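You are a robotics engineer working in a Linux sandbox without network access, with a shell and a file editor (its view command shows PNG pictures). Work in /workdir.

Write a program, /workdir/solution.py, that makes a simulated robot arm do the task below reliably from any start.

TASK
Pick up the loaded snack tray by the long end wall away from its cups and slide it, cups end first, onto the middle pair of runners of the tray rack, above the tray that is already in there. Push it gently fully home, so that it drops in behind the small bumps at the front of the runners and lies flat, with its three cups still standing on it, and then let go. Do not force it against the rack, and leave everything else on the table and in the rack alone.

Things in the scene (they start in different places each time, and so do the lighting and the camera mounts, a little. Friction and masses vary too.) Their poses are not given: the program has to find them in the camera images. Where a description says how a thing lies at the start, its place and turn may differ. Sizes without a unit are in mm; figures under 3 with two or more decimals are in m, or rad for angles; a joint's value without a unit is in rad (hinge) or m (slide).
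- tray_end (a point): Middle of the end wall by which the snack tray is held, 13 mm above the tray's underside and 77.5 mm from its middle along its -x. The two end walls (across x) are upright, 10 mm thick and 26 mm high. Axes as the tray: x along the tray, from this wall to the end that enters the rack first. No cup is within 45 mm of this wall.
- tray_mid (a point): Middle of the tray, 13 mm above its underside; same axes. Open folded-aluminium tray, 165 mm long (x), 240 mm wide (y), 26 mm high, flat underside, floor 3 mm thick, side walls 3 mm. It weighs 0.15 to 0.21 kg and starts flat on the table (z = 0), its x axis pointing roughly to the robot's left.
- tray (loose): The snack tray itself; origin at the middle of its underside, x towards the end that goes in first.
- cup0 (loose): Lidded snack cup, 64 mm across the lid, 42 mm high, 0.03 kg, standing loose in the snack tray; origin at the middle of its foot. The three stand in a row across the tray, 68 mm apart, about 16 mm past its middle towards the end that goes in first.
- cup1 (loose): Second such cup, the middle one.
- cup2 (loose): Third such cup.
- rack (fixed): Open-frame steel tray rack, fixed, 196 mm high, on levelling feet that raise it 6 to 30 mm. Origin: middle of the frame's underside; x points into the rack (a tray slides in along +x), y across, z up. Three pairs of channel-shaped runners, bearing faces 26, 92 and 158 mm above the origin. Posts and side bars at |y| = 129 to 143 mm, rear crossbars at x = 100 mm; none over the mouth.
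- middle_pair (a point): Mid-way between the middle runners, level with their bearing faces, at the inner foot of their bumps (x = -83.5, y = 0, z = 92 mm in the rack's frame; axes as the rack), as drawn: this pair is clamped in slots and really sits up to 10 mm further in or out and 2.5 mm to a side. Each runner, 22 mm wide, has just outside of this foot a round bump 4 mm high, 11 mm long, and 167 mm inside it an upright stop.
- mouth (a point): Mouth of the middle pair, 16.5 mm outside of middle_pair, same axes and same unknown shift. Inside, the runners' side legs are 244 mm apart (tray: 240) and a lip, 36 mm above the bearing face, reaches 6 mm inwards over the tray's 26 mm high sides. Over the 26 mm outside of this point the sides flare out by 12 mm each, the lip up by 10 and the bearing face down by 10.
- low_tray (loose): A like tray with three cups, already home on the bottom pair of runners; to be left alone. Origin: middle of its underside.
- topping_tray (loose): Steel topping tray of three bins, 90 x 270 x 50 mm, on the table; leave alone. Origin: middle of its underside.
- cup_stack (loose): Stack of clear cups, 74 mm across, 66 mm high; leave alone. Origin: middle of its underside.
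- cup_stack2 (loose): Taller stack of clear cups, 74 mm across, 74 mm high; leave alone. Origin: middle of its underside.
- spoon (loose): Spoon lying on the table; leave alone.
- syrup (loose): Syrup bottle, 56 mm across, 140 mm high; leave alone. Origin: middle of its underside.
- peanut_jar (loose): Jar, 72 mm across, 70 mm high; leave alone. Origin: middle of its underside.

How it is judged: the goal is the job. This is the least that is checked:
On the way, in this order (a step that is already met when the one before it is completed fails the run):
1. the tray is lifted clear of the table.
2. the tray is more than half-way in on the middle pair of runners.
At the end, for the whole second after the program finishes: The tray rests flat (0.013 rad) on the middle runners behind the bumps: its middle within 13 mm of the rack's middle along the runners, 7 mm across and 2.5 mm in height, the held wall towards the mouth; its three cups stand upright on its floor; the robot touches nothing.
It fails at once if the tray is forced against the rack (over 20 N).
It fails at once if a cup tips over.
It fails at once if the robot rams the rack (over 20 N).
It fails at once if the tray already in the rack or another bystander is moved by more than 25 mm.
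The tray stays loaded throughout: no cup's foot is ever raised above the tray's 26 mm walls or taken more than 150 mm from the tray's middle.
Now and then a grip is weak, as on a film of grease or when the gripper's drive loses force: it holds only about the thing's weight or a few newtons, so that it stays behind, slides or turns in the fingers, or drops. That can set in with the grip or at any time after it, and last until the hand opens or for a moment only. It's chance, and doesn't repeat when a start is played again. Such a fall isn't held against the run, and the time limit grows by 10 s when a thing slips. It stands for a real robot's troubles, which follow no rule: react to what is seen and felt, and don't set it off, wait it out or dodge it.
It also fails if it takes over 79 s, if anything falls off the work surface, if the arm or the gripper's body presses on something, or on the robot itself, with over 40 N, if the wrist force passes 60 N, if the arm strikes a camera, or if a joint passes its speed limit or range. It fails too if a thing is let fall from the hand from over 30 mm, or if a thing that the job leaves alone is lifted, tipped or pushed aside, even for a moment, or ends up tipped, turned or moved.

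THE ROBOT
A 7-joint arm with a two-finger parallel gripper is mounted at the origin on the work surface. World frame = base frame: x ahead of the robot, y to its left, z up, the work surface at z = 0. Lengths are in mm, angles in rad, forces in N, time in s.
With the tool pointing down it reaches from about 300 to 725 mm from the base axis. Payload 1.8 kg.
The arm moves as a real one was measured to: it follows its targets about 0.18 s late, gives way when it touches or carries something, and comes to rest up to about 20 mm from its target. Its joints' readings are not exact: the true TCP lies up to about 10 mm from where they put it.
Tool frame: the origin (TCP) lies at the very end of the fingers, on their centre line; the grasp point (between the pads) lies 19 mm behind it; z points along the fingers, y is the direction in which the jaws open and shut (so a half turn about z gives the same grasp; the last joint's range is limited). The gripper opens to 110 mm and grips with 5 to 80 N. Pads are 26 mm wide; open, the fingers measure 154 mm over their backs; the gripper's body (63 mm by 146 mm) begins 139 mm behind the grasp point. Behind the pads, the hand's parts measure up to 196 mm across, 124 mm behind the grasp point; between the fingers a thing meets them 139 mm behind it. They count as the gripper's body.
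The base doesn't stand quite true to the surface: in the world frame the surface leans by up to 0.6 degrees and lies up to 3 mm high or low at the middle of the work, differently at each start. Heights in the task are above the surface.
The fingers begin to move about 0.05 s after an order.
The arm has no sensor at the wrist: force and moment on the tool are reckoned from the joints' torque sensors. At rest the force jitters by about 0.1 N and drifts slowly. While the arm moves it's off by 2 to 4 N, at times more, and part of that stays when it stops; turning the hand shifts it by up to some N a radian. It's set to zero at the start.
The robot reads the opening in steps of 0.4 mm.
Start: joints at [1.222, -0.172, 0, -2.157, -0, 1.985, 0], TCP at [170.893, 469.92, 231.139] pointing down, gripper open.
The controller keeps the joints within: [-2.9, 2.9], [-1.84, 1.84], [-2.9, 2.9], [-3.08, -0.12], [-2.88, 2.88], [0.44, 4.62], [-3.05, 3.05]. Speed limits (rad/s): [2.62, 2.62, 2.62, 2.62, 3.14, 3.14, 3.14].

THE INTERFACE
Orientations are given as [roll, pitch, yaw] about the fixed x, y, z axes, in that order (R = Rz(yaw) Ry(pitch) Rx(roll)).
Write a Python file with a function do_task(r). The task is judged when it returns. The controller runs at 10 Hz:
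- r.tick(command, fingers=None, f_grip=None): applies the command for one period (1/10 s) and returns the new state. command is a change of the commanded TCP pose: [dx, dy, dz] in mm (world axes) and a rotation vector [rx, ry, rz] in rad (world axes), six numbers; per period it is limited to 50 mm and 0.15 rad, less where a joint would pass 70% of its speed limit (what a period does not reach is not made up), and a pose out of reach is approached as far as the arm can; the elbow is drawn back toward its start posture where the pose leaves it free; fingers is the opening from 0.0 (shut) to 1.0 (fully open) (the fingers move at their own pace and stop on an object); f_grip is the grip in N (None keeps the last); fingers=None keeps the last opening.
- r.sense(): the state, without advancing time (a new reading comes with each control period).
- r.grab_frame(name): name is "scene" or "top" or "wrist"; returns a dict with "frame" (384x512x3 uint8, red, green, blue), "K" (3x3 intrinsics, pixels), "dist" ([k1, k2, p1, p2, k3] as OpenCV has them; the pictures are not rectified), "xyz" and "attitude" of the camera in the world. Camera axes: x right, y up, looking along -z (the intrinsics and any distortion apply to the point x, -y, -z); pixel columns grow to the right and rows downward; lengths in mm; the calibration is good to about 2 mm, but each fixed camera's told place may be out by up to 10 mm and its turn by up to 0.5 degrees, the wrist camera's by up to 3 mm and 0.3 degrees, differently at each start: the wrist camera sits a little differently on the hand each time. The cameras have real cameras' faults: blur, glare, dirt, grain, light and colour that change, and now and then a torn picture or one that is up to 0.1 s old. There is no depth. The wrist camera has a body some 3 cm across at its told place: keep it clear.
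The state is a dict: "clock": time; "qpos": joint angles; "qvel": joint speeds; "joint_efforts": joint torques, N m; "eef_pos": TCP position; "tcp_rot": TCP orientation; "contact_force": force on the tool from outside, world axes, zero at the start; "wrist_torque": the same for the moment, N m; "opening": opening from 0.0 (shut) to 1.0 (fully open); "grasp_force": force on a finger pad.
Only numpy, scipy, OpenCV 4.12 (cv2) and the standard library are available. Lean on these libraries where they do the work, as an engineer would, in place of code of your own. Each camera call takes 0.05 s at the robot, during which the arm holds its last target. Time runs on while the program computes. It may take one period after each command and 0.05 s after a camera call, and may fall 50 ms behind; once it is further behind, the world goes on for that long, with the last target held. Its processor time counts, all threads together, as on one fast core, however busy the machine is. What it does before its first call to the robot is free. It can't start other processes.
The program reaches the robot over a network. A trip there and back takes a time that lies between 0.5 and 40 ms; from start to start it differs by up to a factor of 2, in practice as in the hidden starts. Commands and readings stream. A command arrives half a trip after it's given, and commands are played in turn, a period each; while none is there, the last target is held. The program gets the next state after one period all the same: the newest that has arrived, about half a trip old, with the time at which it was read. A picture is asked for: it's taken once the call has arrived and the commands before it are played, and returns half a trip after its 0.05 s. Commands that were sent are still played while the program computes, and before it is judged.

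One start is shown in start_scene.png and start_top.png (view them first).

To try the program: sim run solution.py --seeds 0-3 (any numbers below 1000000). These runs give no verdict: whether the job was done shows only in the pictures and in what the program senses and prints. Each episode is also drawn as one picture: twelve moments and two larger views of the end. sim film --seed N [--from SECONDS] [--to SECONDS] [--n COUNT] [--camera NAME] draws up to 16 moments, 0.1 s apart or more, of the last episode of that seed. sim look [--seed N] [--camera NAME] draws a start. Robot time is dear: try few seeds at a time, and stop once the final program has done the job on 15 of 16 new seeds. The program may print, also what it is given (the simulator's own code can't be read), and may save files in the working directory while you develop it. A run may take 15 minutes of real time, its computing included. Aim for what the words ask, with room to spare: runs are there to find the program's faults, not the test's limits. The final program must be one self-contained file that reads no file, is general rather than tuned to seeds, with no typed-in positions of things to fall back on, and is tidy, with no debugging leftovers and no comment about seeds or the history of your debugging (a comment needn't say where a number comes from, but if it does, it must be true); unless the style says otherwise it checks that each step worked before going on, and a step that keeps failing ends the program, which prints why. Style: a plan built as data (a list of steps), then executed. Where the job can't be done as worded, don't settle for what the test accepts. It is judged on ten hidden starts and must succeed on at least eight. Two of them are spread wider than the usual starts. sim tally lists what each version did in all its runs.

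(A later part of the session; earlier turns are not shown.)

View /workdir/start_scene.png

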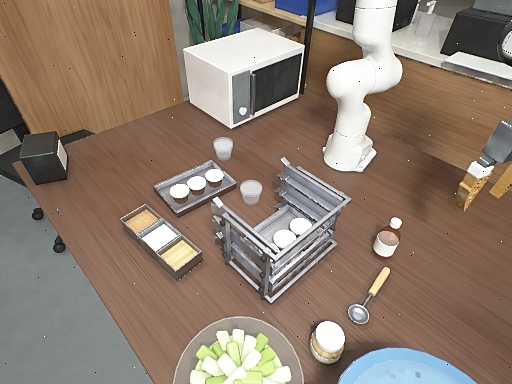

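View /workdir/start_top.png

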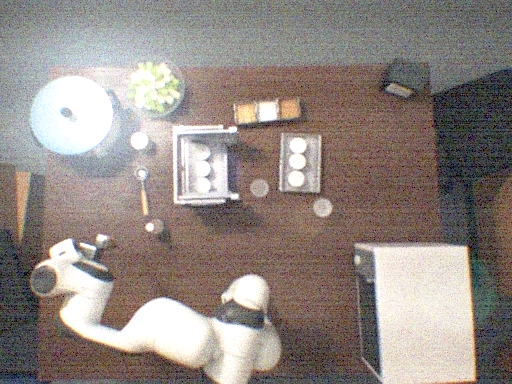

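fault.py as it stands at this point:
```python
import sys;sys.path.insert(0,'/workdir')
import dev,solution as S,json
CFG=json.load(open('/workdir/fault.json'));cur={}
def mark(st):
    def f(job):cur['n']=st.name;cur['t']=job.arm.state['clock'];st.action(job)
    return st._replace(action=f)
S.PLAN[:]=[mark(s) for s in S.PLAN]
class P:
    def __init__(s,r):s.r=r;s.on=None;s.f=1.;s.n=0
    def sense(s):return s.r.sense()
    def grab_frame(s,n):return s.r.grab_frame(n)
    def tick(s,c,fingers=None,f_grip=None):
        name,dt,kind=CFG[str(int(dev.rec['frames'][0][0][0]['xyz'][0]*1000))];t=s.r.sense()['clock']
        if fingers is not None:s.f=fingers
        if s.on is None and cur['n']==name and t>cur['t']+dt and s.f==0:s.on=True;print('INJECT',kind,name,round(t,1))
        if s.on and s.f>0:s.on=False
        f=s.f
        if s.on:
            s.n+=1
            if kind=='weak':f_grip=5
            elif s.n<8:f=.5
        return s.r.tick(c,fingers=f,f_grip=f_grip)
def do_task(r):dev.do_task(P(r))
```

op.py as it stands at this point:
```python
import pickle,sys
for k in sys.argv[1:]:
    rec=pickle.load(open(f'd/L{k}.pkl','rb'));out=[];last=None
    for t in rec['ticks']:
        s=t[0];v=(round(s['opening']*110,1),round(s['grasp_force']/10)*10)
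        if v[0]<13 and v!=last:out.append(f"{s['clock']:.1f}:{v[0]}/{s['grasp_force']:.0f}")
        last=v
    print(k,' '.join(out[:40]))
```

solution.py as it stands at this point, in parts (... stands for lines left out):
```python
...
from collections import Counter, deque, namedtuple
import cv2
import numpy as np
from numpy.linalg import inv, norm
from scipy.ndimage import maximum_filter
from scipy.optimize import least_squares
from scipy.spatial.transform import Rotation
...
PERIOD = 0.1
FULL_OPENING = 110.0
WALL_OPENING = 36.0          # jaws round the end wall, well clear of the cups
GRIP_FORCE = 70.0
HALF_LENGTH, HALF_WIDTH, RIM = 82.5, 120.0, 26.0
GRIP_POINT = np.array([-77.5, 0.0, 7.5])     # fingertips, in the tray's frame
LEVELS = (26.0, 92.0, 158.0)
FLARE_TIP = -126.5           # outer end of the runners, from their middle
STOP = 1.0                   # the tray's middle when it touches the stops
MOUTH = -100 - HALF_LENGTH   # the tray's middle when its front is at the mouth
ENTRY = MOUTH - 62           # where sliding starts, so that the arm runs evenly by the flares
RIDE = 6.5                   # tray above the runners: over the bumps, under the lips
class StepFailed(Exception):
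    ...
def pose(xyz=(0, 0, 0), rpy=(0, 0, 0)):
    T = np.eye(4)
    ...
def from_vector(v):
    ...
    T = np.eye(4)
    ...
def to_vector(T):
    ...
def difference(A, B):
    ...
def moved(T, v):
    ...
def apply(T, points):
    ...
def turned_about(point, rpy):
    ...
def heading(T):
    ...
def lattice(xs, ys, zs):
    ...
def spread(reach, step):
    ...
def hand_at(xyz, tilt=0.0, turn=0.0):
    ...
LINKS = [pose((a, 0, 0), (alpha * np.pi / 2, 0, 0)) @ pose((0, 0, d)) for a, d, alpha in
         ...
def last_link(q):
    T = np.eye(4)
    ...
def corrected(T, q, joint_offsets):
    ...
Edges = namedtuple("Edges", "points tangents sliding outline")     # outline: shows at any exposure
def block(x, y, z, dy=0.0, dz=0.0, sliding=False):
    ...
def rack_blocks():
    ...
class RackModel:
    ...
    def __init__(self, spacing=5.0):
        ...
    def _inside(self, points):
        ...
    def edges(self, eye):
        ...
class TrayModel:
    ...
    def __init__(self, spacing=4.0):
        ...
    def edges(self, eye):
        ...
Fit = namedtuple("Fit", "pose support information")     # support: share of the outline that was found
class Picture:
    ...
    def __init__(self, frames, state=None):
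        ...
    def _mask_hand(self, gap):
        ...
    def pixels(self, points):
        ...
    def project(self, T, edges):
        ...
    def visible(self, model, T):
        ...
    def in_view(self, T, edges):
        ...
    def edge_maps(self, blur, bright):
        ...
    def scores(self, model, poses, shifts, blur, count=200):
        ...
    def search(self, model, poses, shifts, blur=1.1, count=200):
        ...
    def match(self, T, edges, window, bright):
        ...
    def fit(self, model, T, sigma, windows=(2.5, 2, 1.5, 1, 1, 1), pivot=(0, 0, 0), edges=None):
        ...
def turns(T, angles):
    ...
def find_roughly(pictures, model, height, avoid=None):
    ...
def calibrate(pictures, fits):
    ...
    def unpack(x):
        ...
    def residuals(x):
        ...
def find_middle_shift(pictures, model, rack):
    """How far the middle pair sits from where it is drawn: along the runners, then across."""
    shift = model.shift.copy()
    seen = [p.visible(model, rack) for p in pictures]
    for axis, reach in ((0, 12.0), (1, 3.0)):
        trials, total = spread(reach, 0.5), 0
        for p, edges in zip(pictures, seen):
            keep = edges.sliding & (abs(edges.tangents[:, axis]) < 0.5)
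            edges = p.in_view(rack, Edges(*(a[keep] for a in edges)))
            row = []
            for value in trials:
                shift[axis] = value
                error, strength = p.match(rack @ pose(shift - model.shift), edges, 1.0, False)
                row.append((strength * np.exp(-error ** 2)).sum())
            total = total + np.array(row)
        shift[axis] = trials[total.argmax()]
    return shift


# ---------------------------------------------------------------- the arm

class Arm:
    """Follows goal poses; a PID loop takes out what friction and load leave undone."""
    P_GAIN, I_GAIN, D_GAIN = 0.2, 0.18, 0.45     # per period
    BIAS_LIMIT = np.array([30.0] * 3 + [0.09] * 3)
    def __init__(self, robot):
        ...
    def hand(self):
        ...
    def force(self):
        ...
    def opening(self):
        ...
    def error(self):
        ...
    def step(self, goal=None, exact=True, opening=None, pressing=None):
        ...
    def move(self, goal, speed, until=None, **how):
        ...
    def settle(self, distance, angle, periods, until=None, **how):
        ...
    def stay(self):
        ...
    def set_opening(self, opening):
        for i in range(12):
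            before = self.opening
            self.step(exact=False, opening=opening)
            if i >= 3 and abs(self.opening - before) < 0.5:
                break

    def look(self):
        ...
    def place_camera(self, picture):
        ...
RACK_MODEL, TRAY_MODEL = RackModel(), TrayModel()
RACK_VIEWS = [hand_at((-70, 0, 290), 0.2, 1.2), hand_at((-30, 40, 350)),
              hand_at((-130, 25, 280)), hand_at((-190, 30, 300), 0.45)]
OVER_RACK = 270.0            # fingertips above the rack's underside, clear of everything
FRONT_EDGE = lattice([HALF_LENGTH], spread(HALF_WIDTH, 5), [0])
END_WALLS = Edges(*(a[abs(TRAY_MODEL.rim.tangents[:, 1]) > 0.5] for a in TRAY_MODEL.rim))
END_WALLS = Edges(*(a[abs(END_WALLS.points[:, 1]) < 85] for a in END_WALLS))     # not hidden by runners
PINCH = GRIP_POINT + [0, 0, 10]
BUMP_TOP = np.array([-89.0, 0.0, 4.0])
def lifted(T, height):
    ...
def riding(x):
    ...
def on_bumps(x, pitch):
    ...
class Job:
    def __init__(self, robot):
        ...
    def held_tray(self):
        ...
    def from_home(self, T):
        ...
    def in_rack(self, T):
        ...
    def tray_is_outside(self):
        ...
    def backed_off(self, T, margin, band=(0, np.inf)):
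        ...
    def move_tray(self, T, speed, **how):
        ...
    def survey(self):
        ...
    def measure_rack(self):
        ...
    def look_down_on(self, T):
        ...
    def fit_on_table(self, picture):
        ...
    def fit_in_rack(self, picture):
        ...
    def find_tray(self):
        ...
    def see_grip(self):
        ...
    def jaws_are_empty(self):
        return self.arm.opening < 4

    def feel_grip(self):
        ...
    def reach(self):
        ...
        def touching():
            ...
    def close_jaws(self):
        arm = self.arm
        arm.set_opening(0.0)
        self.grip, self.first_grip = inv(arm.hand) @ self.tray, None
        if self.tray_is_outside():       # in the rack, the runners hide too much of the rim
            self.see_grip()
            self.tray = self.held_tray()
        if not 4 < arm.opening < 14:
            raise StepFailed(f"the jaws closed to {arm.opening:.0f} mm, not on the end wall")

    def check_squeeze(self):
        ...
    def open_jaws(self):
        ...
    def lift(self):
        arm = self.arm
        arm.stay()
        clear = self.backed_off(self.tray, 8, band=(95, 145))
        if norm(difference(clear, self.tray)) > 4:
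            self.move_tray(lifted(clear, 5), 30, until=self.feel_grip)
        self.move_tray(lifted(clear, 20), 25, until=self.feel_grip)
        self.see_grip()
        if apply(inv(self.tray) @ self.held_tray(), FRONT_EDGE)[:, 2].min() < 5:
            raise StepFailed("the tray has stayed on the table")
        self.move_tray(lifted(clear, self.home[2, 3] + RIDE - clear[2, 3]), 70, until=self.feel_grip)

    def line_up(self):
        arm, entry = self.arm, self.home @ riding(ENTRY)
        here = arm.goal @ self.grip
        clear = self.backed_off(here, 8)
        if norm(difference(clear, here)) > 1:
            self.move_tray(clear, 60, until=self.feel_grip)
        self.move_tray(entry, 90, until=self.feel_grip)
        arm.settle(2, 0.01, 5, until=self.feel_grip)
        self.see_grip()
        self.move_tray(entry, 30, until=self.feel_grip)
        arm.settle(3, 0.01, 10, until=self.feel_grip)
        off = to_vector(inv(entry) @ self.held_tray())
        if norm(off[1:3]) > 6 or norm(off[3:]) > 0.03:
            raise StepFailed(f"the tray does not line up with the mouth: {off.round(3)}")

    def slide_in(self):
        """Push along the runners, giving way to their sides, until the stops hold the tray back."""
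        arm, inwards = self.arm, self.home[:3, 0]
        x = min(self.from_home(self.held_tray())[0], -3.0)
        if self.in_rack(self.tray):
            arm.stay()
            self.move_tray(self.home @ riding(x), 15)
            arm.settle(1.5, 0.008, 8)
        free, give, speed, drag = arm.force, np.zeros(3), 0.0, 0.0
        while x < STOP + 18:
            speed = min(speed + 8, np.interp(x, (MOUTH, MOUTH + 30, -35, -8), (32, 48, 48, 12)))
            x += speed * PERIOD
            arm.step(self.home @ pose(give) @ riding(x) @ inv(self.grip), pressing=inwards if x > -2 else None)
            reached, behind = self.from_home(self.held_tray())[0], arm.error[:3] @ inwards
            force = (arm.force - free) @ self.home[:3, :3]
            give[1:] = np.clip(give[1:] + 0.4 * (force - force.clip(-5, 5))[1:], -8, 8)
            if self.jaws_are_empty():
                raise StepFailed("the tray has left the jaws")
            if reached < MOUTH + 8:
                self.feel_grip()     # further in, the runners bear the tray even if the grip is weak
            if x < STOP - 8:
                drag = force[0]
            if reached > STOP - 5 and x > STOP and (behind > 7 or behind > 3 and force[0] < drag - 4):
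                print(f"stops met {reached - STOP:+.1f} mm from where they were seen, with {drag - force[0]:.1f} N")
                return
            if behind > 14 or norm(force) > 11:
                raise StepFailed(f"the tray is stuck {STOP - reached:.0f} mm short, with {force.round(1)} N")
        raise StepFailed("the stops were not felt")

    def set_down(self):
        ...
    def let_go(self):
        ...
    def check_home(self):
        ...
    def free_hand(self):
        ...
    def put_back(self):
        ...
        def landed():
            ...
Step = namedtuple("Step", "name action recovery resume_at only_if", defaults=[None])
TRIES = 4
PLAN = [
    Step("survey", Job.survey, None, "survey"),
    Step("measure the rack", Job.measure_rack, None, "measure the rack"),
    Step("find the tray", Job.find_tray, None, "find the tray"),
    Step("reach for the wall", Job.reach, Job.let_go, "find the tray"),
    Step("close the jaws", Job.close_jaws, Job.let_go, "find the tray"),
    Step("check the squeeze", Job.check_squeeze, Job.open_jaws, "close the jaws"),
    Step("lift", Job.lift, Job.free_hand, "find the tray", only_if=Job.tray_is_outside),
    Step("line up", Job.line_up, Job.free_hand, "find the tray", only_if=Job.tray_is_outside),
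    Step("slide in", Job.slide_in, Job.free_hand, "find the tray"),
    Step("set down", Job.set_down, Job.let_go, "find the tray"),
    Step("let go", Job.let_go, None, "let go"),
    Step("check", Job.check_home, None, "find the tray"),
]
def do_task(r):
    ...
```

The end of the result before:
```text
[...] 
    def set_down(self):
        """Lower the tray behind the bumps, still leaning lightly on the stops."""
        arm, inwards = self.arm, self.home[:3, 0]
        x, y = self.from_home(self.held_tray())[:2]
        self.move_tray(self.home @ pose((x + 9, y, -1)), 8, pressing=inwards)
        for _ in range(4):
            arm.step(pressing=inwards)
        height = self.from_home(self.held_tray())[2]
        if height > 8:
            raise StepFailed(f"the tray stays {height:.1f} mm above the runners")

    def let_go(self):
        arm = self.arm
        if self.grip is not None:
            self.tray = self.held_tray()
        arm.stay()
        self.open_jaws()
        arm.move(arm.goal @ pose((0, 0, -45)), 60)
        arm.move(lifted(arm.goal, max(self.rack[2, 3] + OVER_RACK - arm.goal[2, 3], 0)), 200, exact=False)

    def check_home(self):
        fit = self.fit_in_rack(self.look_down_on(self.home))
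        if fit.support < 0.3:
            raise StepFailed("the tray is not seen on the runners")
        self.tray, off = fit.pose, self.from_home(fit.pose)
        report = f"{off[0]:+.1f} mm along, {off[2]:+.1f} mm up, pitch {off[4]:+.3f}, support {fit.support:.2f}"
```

```bash
cd /workdir; python3 - <<'E'
s=open('solution.py').read()
def R(a,b):
    global s
    assert a in s,a
    s=s.replace(a,b)
R("return self.arm.opening < 4","return self.arm.opening < 2.5")
R("if not 4 < arm.opening < 14:","if self.jaws_are_empty() or arm.opening > 14:")
R("[30.0] * 3 + [0.09] * 3","[45.0] * 3 + [0.1] * 3")
R("if norm(off[1:3]) > 6 or norm(off[3:]) > 0.03:","if norm(off[1:3]) > 10 or norm(off[3:]) > 0.04:")
open('solution.py','w').write(s)
E
sim run solution.py --seeds 1000-1007
```

```text
seed 1000: ran (44.01 s, 2.92 s of it while the program computed)
  peaks (forces smoothed over 0.04 s; joint_speed as a share of its limit): {'wrist_N': 4.34, 'joint_speed': 0.4}
  printed:
    rack at [560.7 114.6  14.5], middle pair shifted by [0.5 0.5], support 0.83, misfit 4.7
    stops met +0.7 mm from where they were seen, with 3.7 N
    the tray is home: +1.0 mm along, -0.1 mm up, pitch -0.000, support 0.57
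seed 1001: ran (67.56 s, 3.34 s of it while the program computed)
  peaks (forces smoothed over 0.04 s; joint_speed as a share of its limit): {'wrist_N': 4.58, 'joint_speed': 0.39}
  printed:
    rack at [515.1 180.7   6.7], middle pair shifted by [ 1.5 -2.5], support 0.83, misfit 4.7
    28.6 s: 'line up' failed: the tray slipped by 9 mm and 0.08 rad
    stops met +1.7 mm from where they were seen, with 2.8 N
    the tray is home: +1.4 mm along, -0.6 mm up, pitch -0.001, support 1.00
seed 1002: ran (43.25 s, 3.11 s of it while the program computed)
  peaks (forces smoothed over 0.04 s; joint_speed as a share of its limit): {'wrist_N': 5.33, 'joint_speed': 0.41}
  printed:
    rack at [575.4 130.5  14.6], middle pair shifted by [-2.5 -0.5], support 0.82, misfit 7.1
    stops met +0.7 mm from where they were seen, with 1.7 N
    the tray is home: +1.1 mm along, -0.2 mm up, pitch +0.000, support 0.68
seed 1003: ran (44.28 s, 2.83 s of it while the program computed)
  peaks (forces smoothed over 0.04 s; joint_speed as a share of its limit): {'wrist_N': 4.18, 'joint_speed': 0.4}
  printed:
    rack at [562.6 151.3  22.9], middle pair shifted by [-6. -1.], support 0.86, misfit 4.9
    stops met +0.3 mm from where they were seen, with 2.6 N
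    the tray is home: +0.6 mm along, -0.7 mm up, pitch -0.000, support 0.67
seed 1004: ran (56.34 s, 2.83 s of it while the program computed)
  peaks (forces smoothed over 0.04 s; joint_speed as a share of its limit): {'wrist_N': 5.11, 'joint_speed': 0.4}
  printed:
    rack at [540.4 128.6  18.7], middle pair shifted by [-10.   -1.5], support 0.78, misfit 4.3
    20.4 s: 'check the squeeze' failed: the jaws squeeze with only 30 N
    23.4 s: 'lift' failed: the tray has stayed on the table
    stops met +1.4 mm from where they were seen, with 4.3 N
    the tray is home: +0.4 mm along, +0.0 mm up, pitch +0.000, support 0.97
seed 1005: ran (41.71 s, 2.62 s of it while the program computed)
  peaks (forces smoothed over 0.04 s; joint_speed as a share of its limit): {'wrist_N': 4.43, 'joint_speed': 0.4}
  printed:
    rack at [552.  148.4  25.2], middle pair shifted by [-8.  2.], support 0.83, misfit 4.2
    stops met +1.1 mm from where they were seen, with 2.3 N
    the tray is home: +0.8 mm along, -0.2 mm up, pitch -0.000, support 0.62
seed 1006: ran (42.4 s, 2.59 s of it while the program computed)
  peaks (forces smoothed over 0.04 s; joint_speed as a share of its limit): {'wrist_N': 4.62, 'joint_speed': 0.4}
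  printed:
    rack at [552.6 116.4  23.7], middle pair shifted by [-3.   0.5], support 0.80, misfit 4.8
    stops met +1.0 mm from where they were seen, with 3.1 N
    the tray is home: +1.0 mm along, -0.6 mm up, pitch -0.001, support 1.00
seed 1007: ran (42.11 s, 2.58 s of it while the program computed)
  peaks (forces smoothed over 0.04 s; joint_speed as a share of its limit): {'wrist_N': 4.67, 'joint_speed': 0.4}
  printed:
    rack at [571.  113.4  16.5], middle pair shifted by [-8.5  1.5], support 0.87, misfit 5.9
    20.1 s: 'check the squeeze' failed: the jaws squeeze with only 19 N
    stops met +1.0 mm from where they were seen, with 2.7 N
    the tray is home: +0.9 mm along, -0.7 mm up, pitch -0.000, support 0.73
seed 1000 drawn, picture: /workdir/pics/film_60_1000.png
seed 1001 drawn, picture: /workdir/pics/film_60_1001.png
seed 1002 drawn, picture: /workdir/pics/film_60_1002.png
seed 1003 drawn, picture: /workdir/pics/film_60_1003.png
seed 1004 drawn, picture: /workdir/pics/film_60_1004.png
seed 1005 drawn, picture: /workdir/pics/film_60_1005.png
seed 1006 drawn, picture: /workdir/pics/film_60_1006.png
seed 1007 drawn, picture: /workdir/pics/film_60_1007.png
8 run
```

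```bash
cd /workdir; cat > ends.py <<'E'
import cv2,sys,glob,numpy as np
ims=[]
for f in sorted(glob.glob(sys.argv[1])):
    a=cv2.imread(f);w=cv2.resize(a[675:,80:480],(320,360));s=cv2.resize(a[450+60:675,900+60:1200-60],(320,293));cv2.putText(w,f[-8:-4],(5,350),0,.7,(0,255,255),2);ims.append(np.vstack([w,s]))
cv2.imwrite('a.png',np.vstack([np.hstack(ims[i:i+4]) for i in range(0,len(ims),4)]))
E
python3 ends.py 'pics/film_60_*'; sim film --seed 1004 --from 20 --to 24.5 --n 12 --camera wrist; cp "$(ls -t pics/part* | head -1)" b.png;  sim film --seed 1001 --from 22 --to 35 --n 16 --camera wrist; cp "$(ls -t pics/part* | head -1)" c.png; sim tally | tail -3
```

View /workdir/a.png

View /workdir/b.png

View /workdir/c.png

```text
picture: /workdir/pics/part_3_1004.png
picture: /workdir/pics/part_4_1001.png
version 7, fault.py: 4 runs, on seeds 1,3,5,12; peak wrist force 10 N, highest fall 32 mm, largest shift of a thing to be left alone 0 mm
version 8, fault.py: 6 runs, on seeds 0,2,4,6; peak wrist force 12 N, highest fall 39 mm, largest shift of a thing to be left alone 72 mm
version 9, solution.py as it stands: 8 runs, on seeds 1000-1007; peak wrist force 5 N, highest fall 2 mm, largest shift of a thing to be left alone 0 mm
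```

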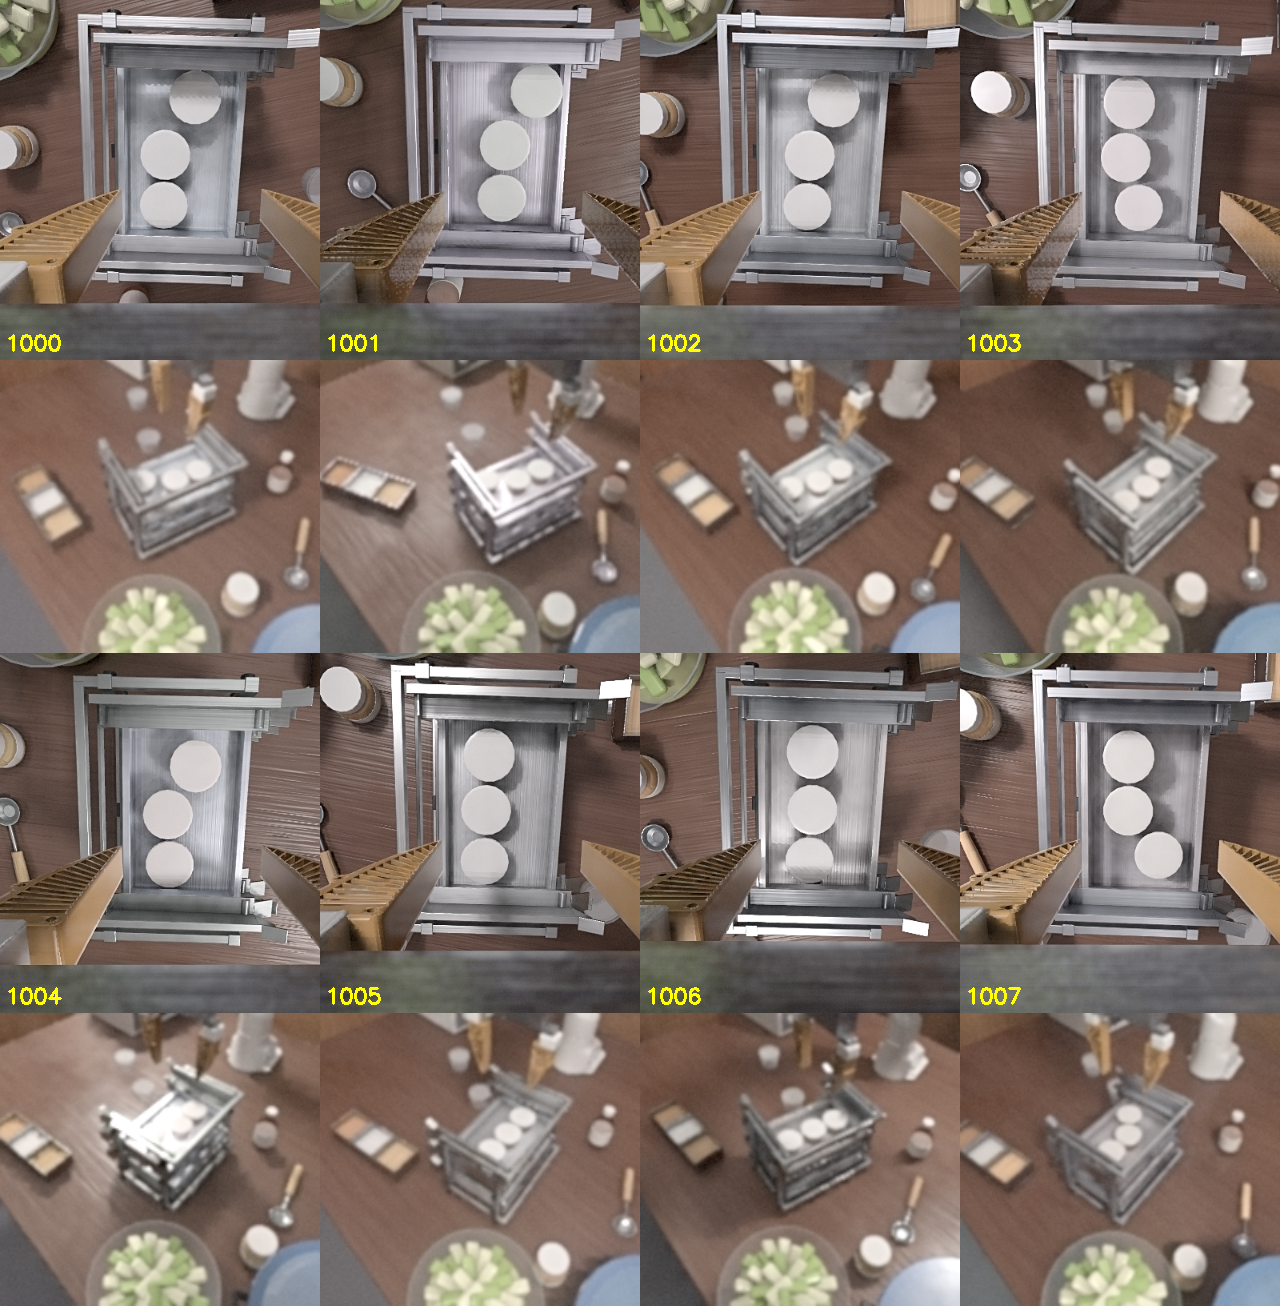

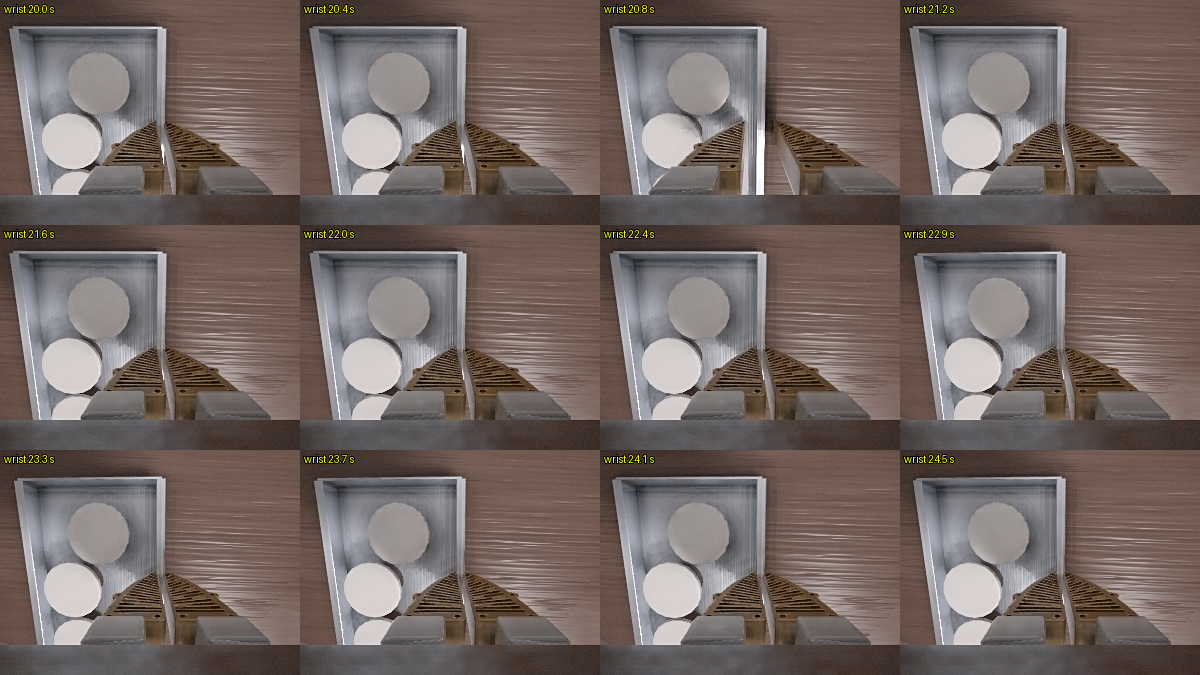

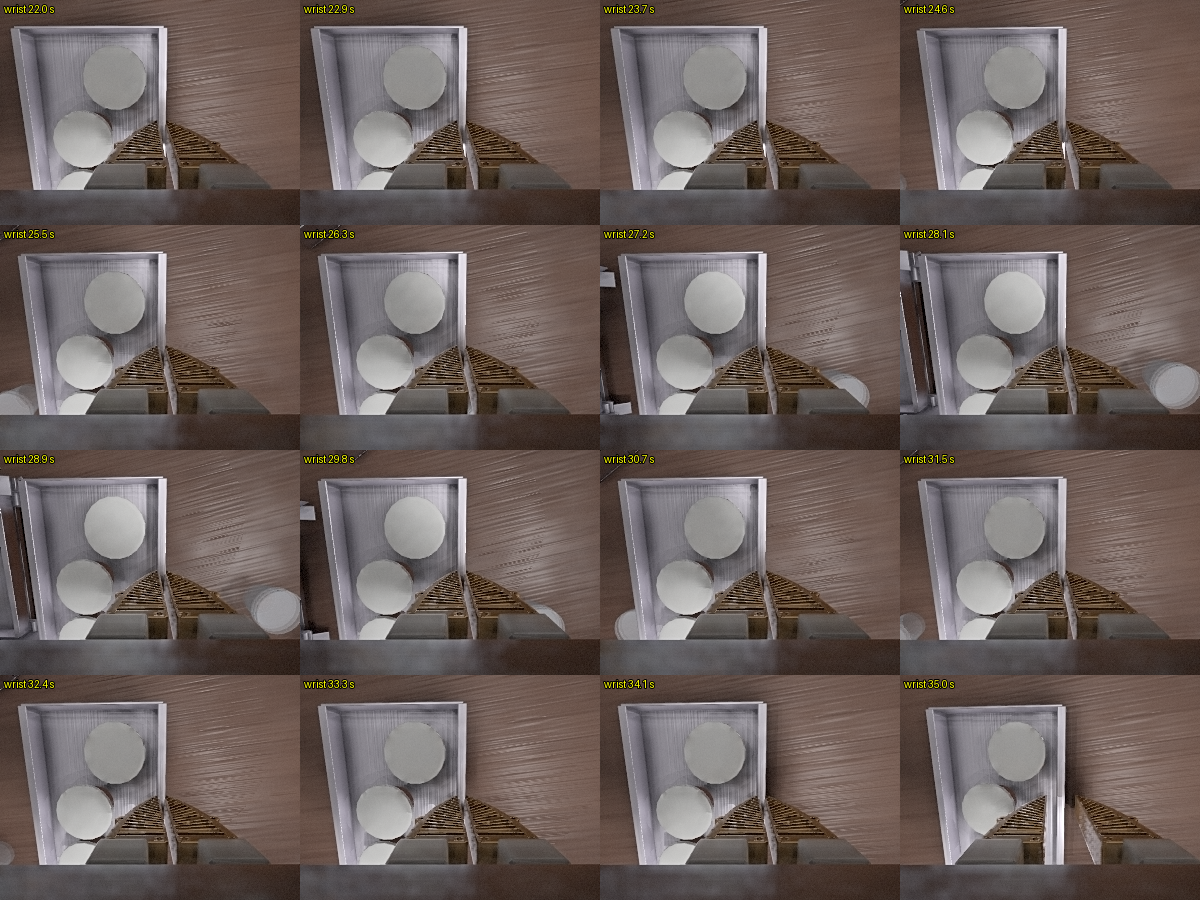

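```bash
cd /workdir; sim film --seed 1001 --from 35 --to 65 --n 16 --camera wrist; cp "$(ls -t pics/part* | head -1)" b.png;  sim film --seed 6 --from 27.6 --to 32 --n 16 --camera scene; cp "$(ls -t pics/part* | head -1)" c.png
```

View /workdir/b.png

View /workdir/c.png

```text
picture: /workdir/pics/part_5_1001.png
picture: /workdir/pics/part_6_6.png
```

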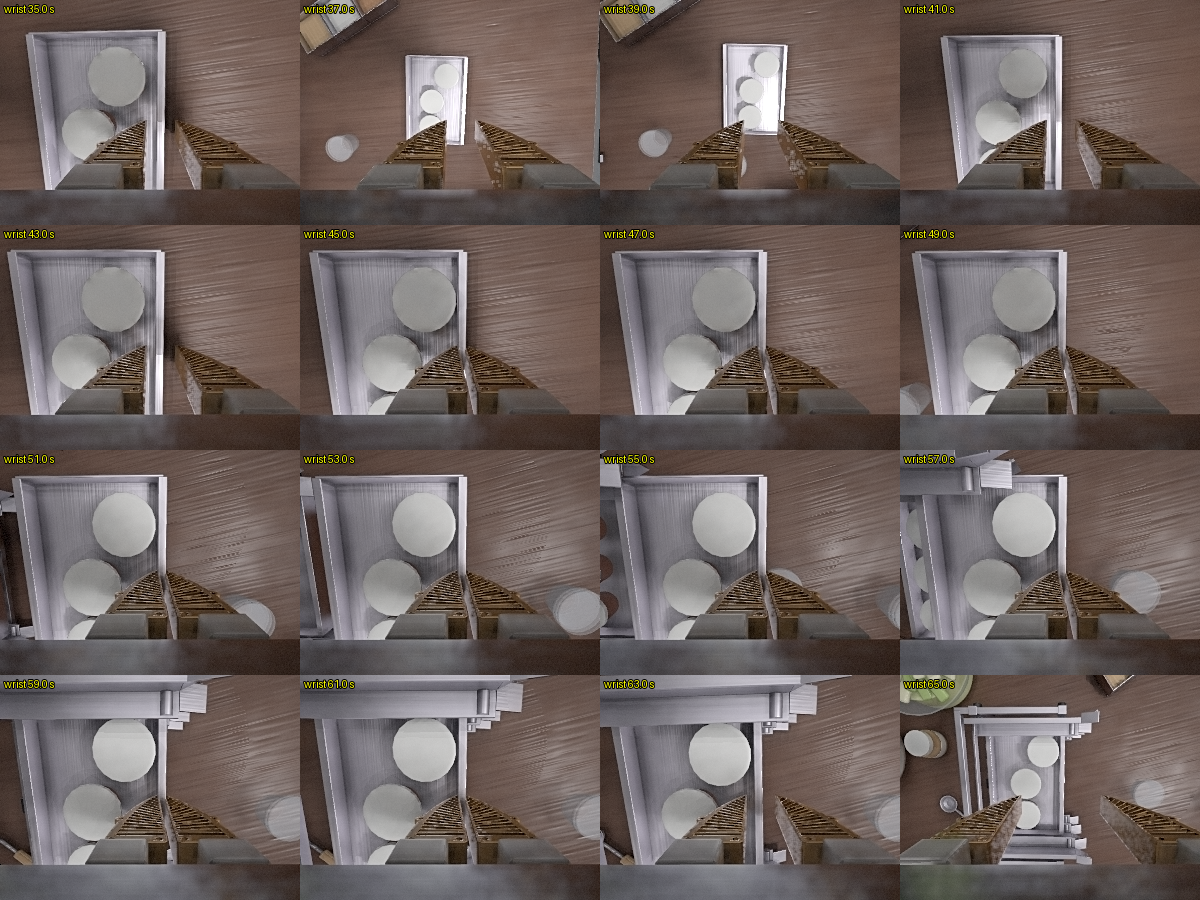

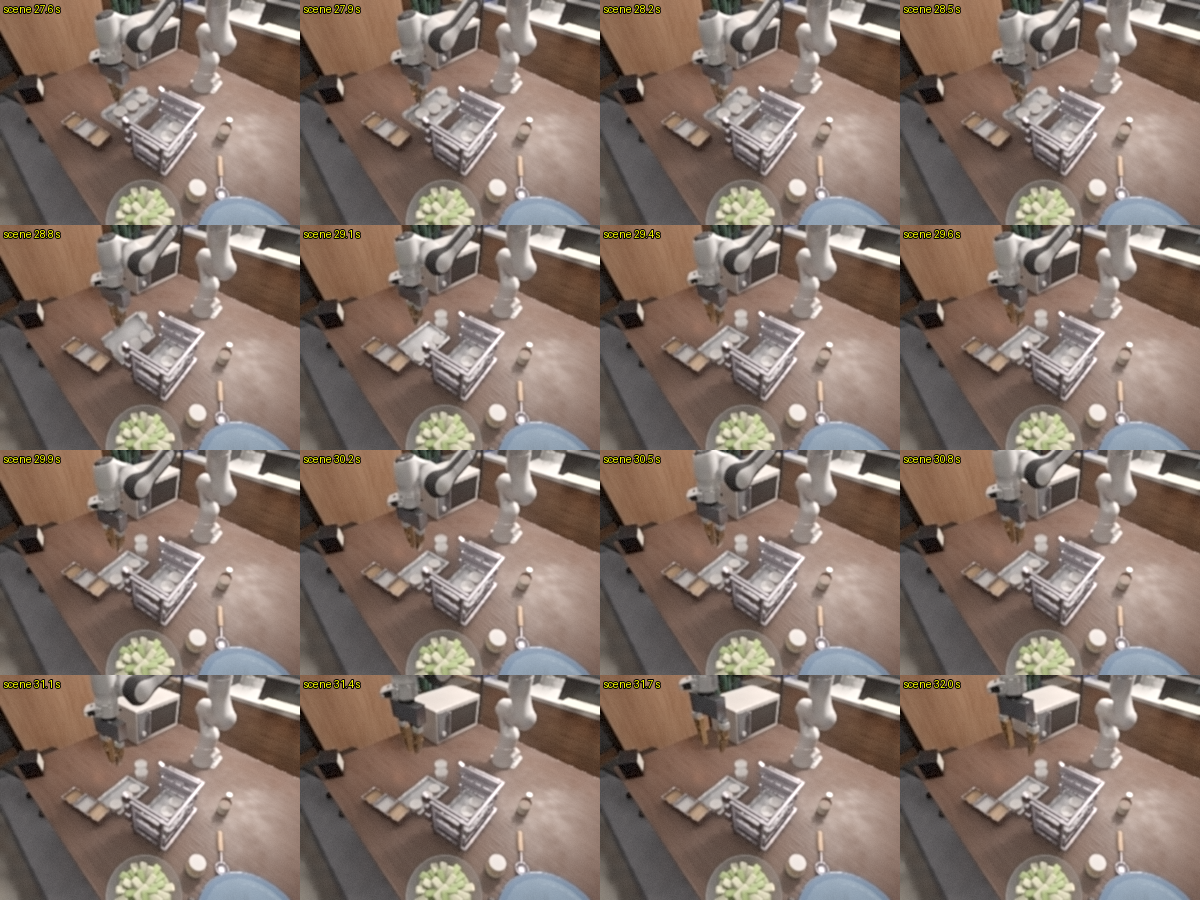

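```bash
cd /workdir; python3 - <<'E'
s=open('solution.py').read()
def R(a,b):
    global s
    assert a in s,a
    s=s.replace(a,b)
R('''        arm.set_opening(0.0)
''','''        for opening in (22, 17, 14, 11, 8):      # by degrees: a snap would jolt the cups
            arm.step(exact=False, opening=opening)
        arm.set_opening(0.0)
''')
R("if i >= 3 and abs","if i >= 2 and abs")
R("lifted(clear, 20), 25,","lifted(clear, 28), 30,")
R("reached < MOUTH + 8:","reached < MOUTH - 13:")
R("further in, the runners bear the tray even if the grip is weak","further in, the runners bear the front even if the grip is weak")
open('solution.py','w').write(s)
E
echo '{"304969":["slide in",1.7,"weak"],"268396":["slide in",1.95,"weak"]}' > fault.json
sim run fault.py --seeds 5,6 | grep -v 'survey\|measure the'; python3 op.py 304969 268396; sim tally | tail -2
```

View /workdir/pics/film_48_2.png

```text
seed 5: ran (68.18 s, 3.07 s of it while the program computed)
  peaks (forces smoothed over 0.04 s; joint_speed as a share of its limit): {'wrist_N': 10.37, 'joint_speed': 0.4}
  printed:
    rack at [556.6  49.6   3.4], middle pair shifted by [6. 2.], support 0.87, misfit 17.9
      [11.7 find the tray] [1.] err [ 7.2 12.2  9.7] 
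      [14.6 reach for the wall] [1.] err [5.  8.7 6. ] 
      [19.8 close the jaws] [0.99 0.99] err [0.6 1.4 1.2] tip [-77.8  -1.4   6.2] touch 70.1
      [20.9 check the squeeze] [] err [0. 0. 0.] grip [0. 0. 0. 0. 0. 0.]
      [20.9 lift] [0.99 0.99] err [ 1.5  7.4 10.9] grip [-0.   0.   0.  -0.5  4.1  0.4]
      [24.2 line up] [0.99 0.99] err [2.8 6.1 2.8] grip [-0.  -0.1 -0.  -0.7  3.5 -2.3]
    INJECT weak slide in 29.7
      [27.7 slide in] [] err [15.2  2.2  3.2] grip [-0.  -0.1 -0.  -0.7  3.5 -2.3]
    30.6 s: 'slide in' failed: the tray is stuck 176 mm short, with [-6.9 -0.5  2. ] N
      [38.8 find the tray] [0.93] err [ 8.3 17.5 11.3] 
      [40.4 reach for the wall] [0.71] err [3.2 7.6 7.2] 
      [45.6 close the jaws] [0.55 0.45] err [1.8 0.9 1. ] tip [-78.1   0.    6.4] touch 70.2
      [46.7 check the squeeze] [] err [0. 0. 0.] grip [ 0. -0. -0. -0. -0.  0.]
      [46.7 lift] [0.56 0.56] err [ 2.2  6.9 10.1] grip [-0.1  0.1 -0.  -0.3  8.9  0.6]
      [50.0 line up] [0.57 0.57] err [2.7 6.2 2.9] grip [-0.2 -0.  -0.1 -0.2  8.4 -0.8]
    stops met +1.0 mm from where they were seen, with 3.6 N
      [53.5 slide in] [] err [7.2 2.3 2. ] grip [-0.2 -0.  -0.1 -0.2  8.4 -0.8]
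      [61.4 set down] [] err [9.6 0.5 2.1] [ 1.7 -0.   0.1  3.9  8.3 -9.1]
      [62.9 let go] [] err [2.6 5.9 5.9] 
    the tray is home: +1.2 mm along, +0.1 mm up, pitch +0.001, support 0.87
      [65.3 check] [0.87] err [ 4.  13.5  6.7] 
    log 268396
seed 6: ran (41.96 s, 2.8 s of it while the program computed)
  peaks (forces smoothed over 0.04 s; joint_speed as a share of its limit): {'wrist_N': 5.4, 'joint_speed': 0.4}
  printed:
    rack at [535.7 154.   27.7], middle pair shifted by [5.5 0.5], support 0.83, misfit 4.2
      [11.4 find the tray] [1.] err [12.6  7.4  9.3] 
      [14.3 reach for the wall] [1.] err [11.6  5.1  4.6] 
      [19.3 close the jaws] [1. 1.] err [0.4 2.4 2.1] tip [-77.7  -2.4   5.4] touch 70.0
      [20.4 check the squeeze] [] err [0. 0. 0.] grip [ 0. -0.  0.  0. -0.  0.]
      [20.4 lift] [1. 1.] err [ 3.3  6.2 11.2] grip [ 0.1 -0.  -0.  -0.   5.3 -0.5]
      [23.9 line up] [0.97 1.  ] err [5.8 5.2 2.3] grip [ 0.2  0.1 -0.  -0.4  6.3 -1.3]
    INJECT weak slide in 28.9
    stops met +1.1 mm from where they were seen, with 2.6 N
      [27.2 slide in] [] err [9.3 4.8 3.5] grip [ 0.2  0.1 -0.  -0.4  6.3 -1.3]
      [35.2 set down] [] err [10.3  1.   2.4] [  1.9   0.    0.8  -4.3   5.  -11.8]
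      [36.7 let go] [] err [5.2 4.8 6.1] 
    the tray is home: +1.0 mm along, -0.1 mm up, pitch -0.001, support 0.58
      [39.1 check] [0.58] err [ 5.1 15.7  6.7] 
    log 304969
seed 5 drawn, picture: /workdir/pics/film_62_5.png
seed 6 drawn, picture: /workdir/pics/film_62_6.png
2 run
304969 19.8:10.2/0 19.9:7.4/70 29.0:10.2/5 29.1:10.2/5 29.5:9.8/5 30.3:9.5/5 30.8:9.8/5 30.9:9.5/5 31.2:9.8/5 32.9:9.5/5 36.8:10.5/0
268396 20.3:10.2/1 20.4:7.7/70 29.8:10.2/5 30.1:9.8/5 30.2:9.8/5 30.6:10.2/5 30.7:10.9/5 30.8:9.8/5 30.9:9.8/5 31.3:10.2/5 31.4:10.5/5 31.5:10.9/5 34.9:11.9/5 35.0:10.9/5 35.1:10.2/5 35.2:9.8/5 35.3:9.5/5 35.4:9.1/5 35.6:9.1/5 36.1:10.2/1 46.1:10.2/1 46.2:7.7/70 63.0:10.5/0
version 9, solution.py: 8 runs, on seeds 1000-1007; peak wrist force 5 N, highest fall 2 mm, largest shift of a thing to be left alone 0 mm
The program as it stands hasn't run.
```

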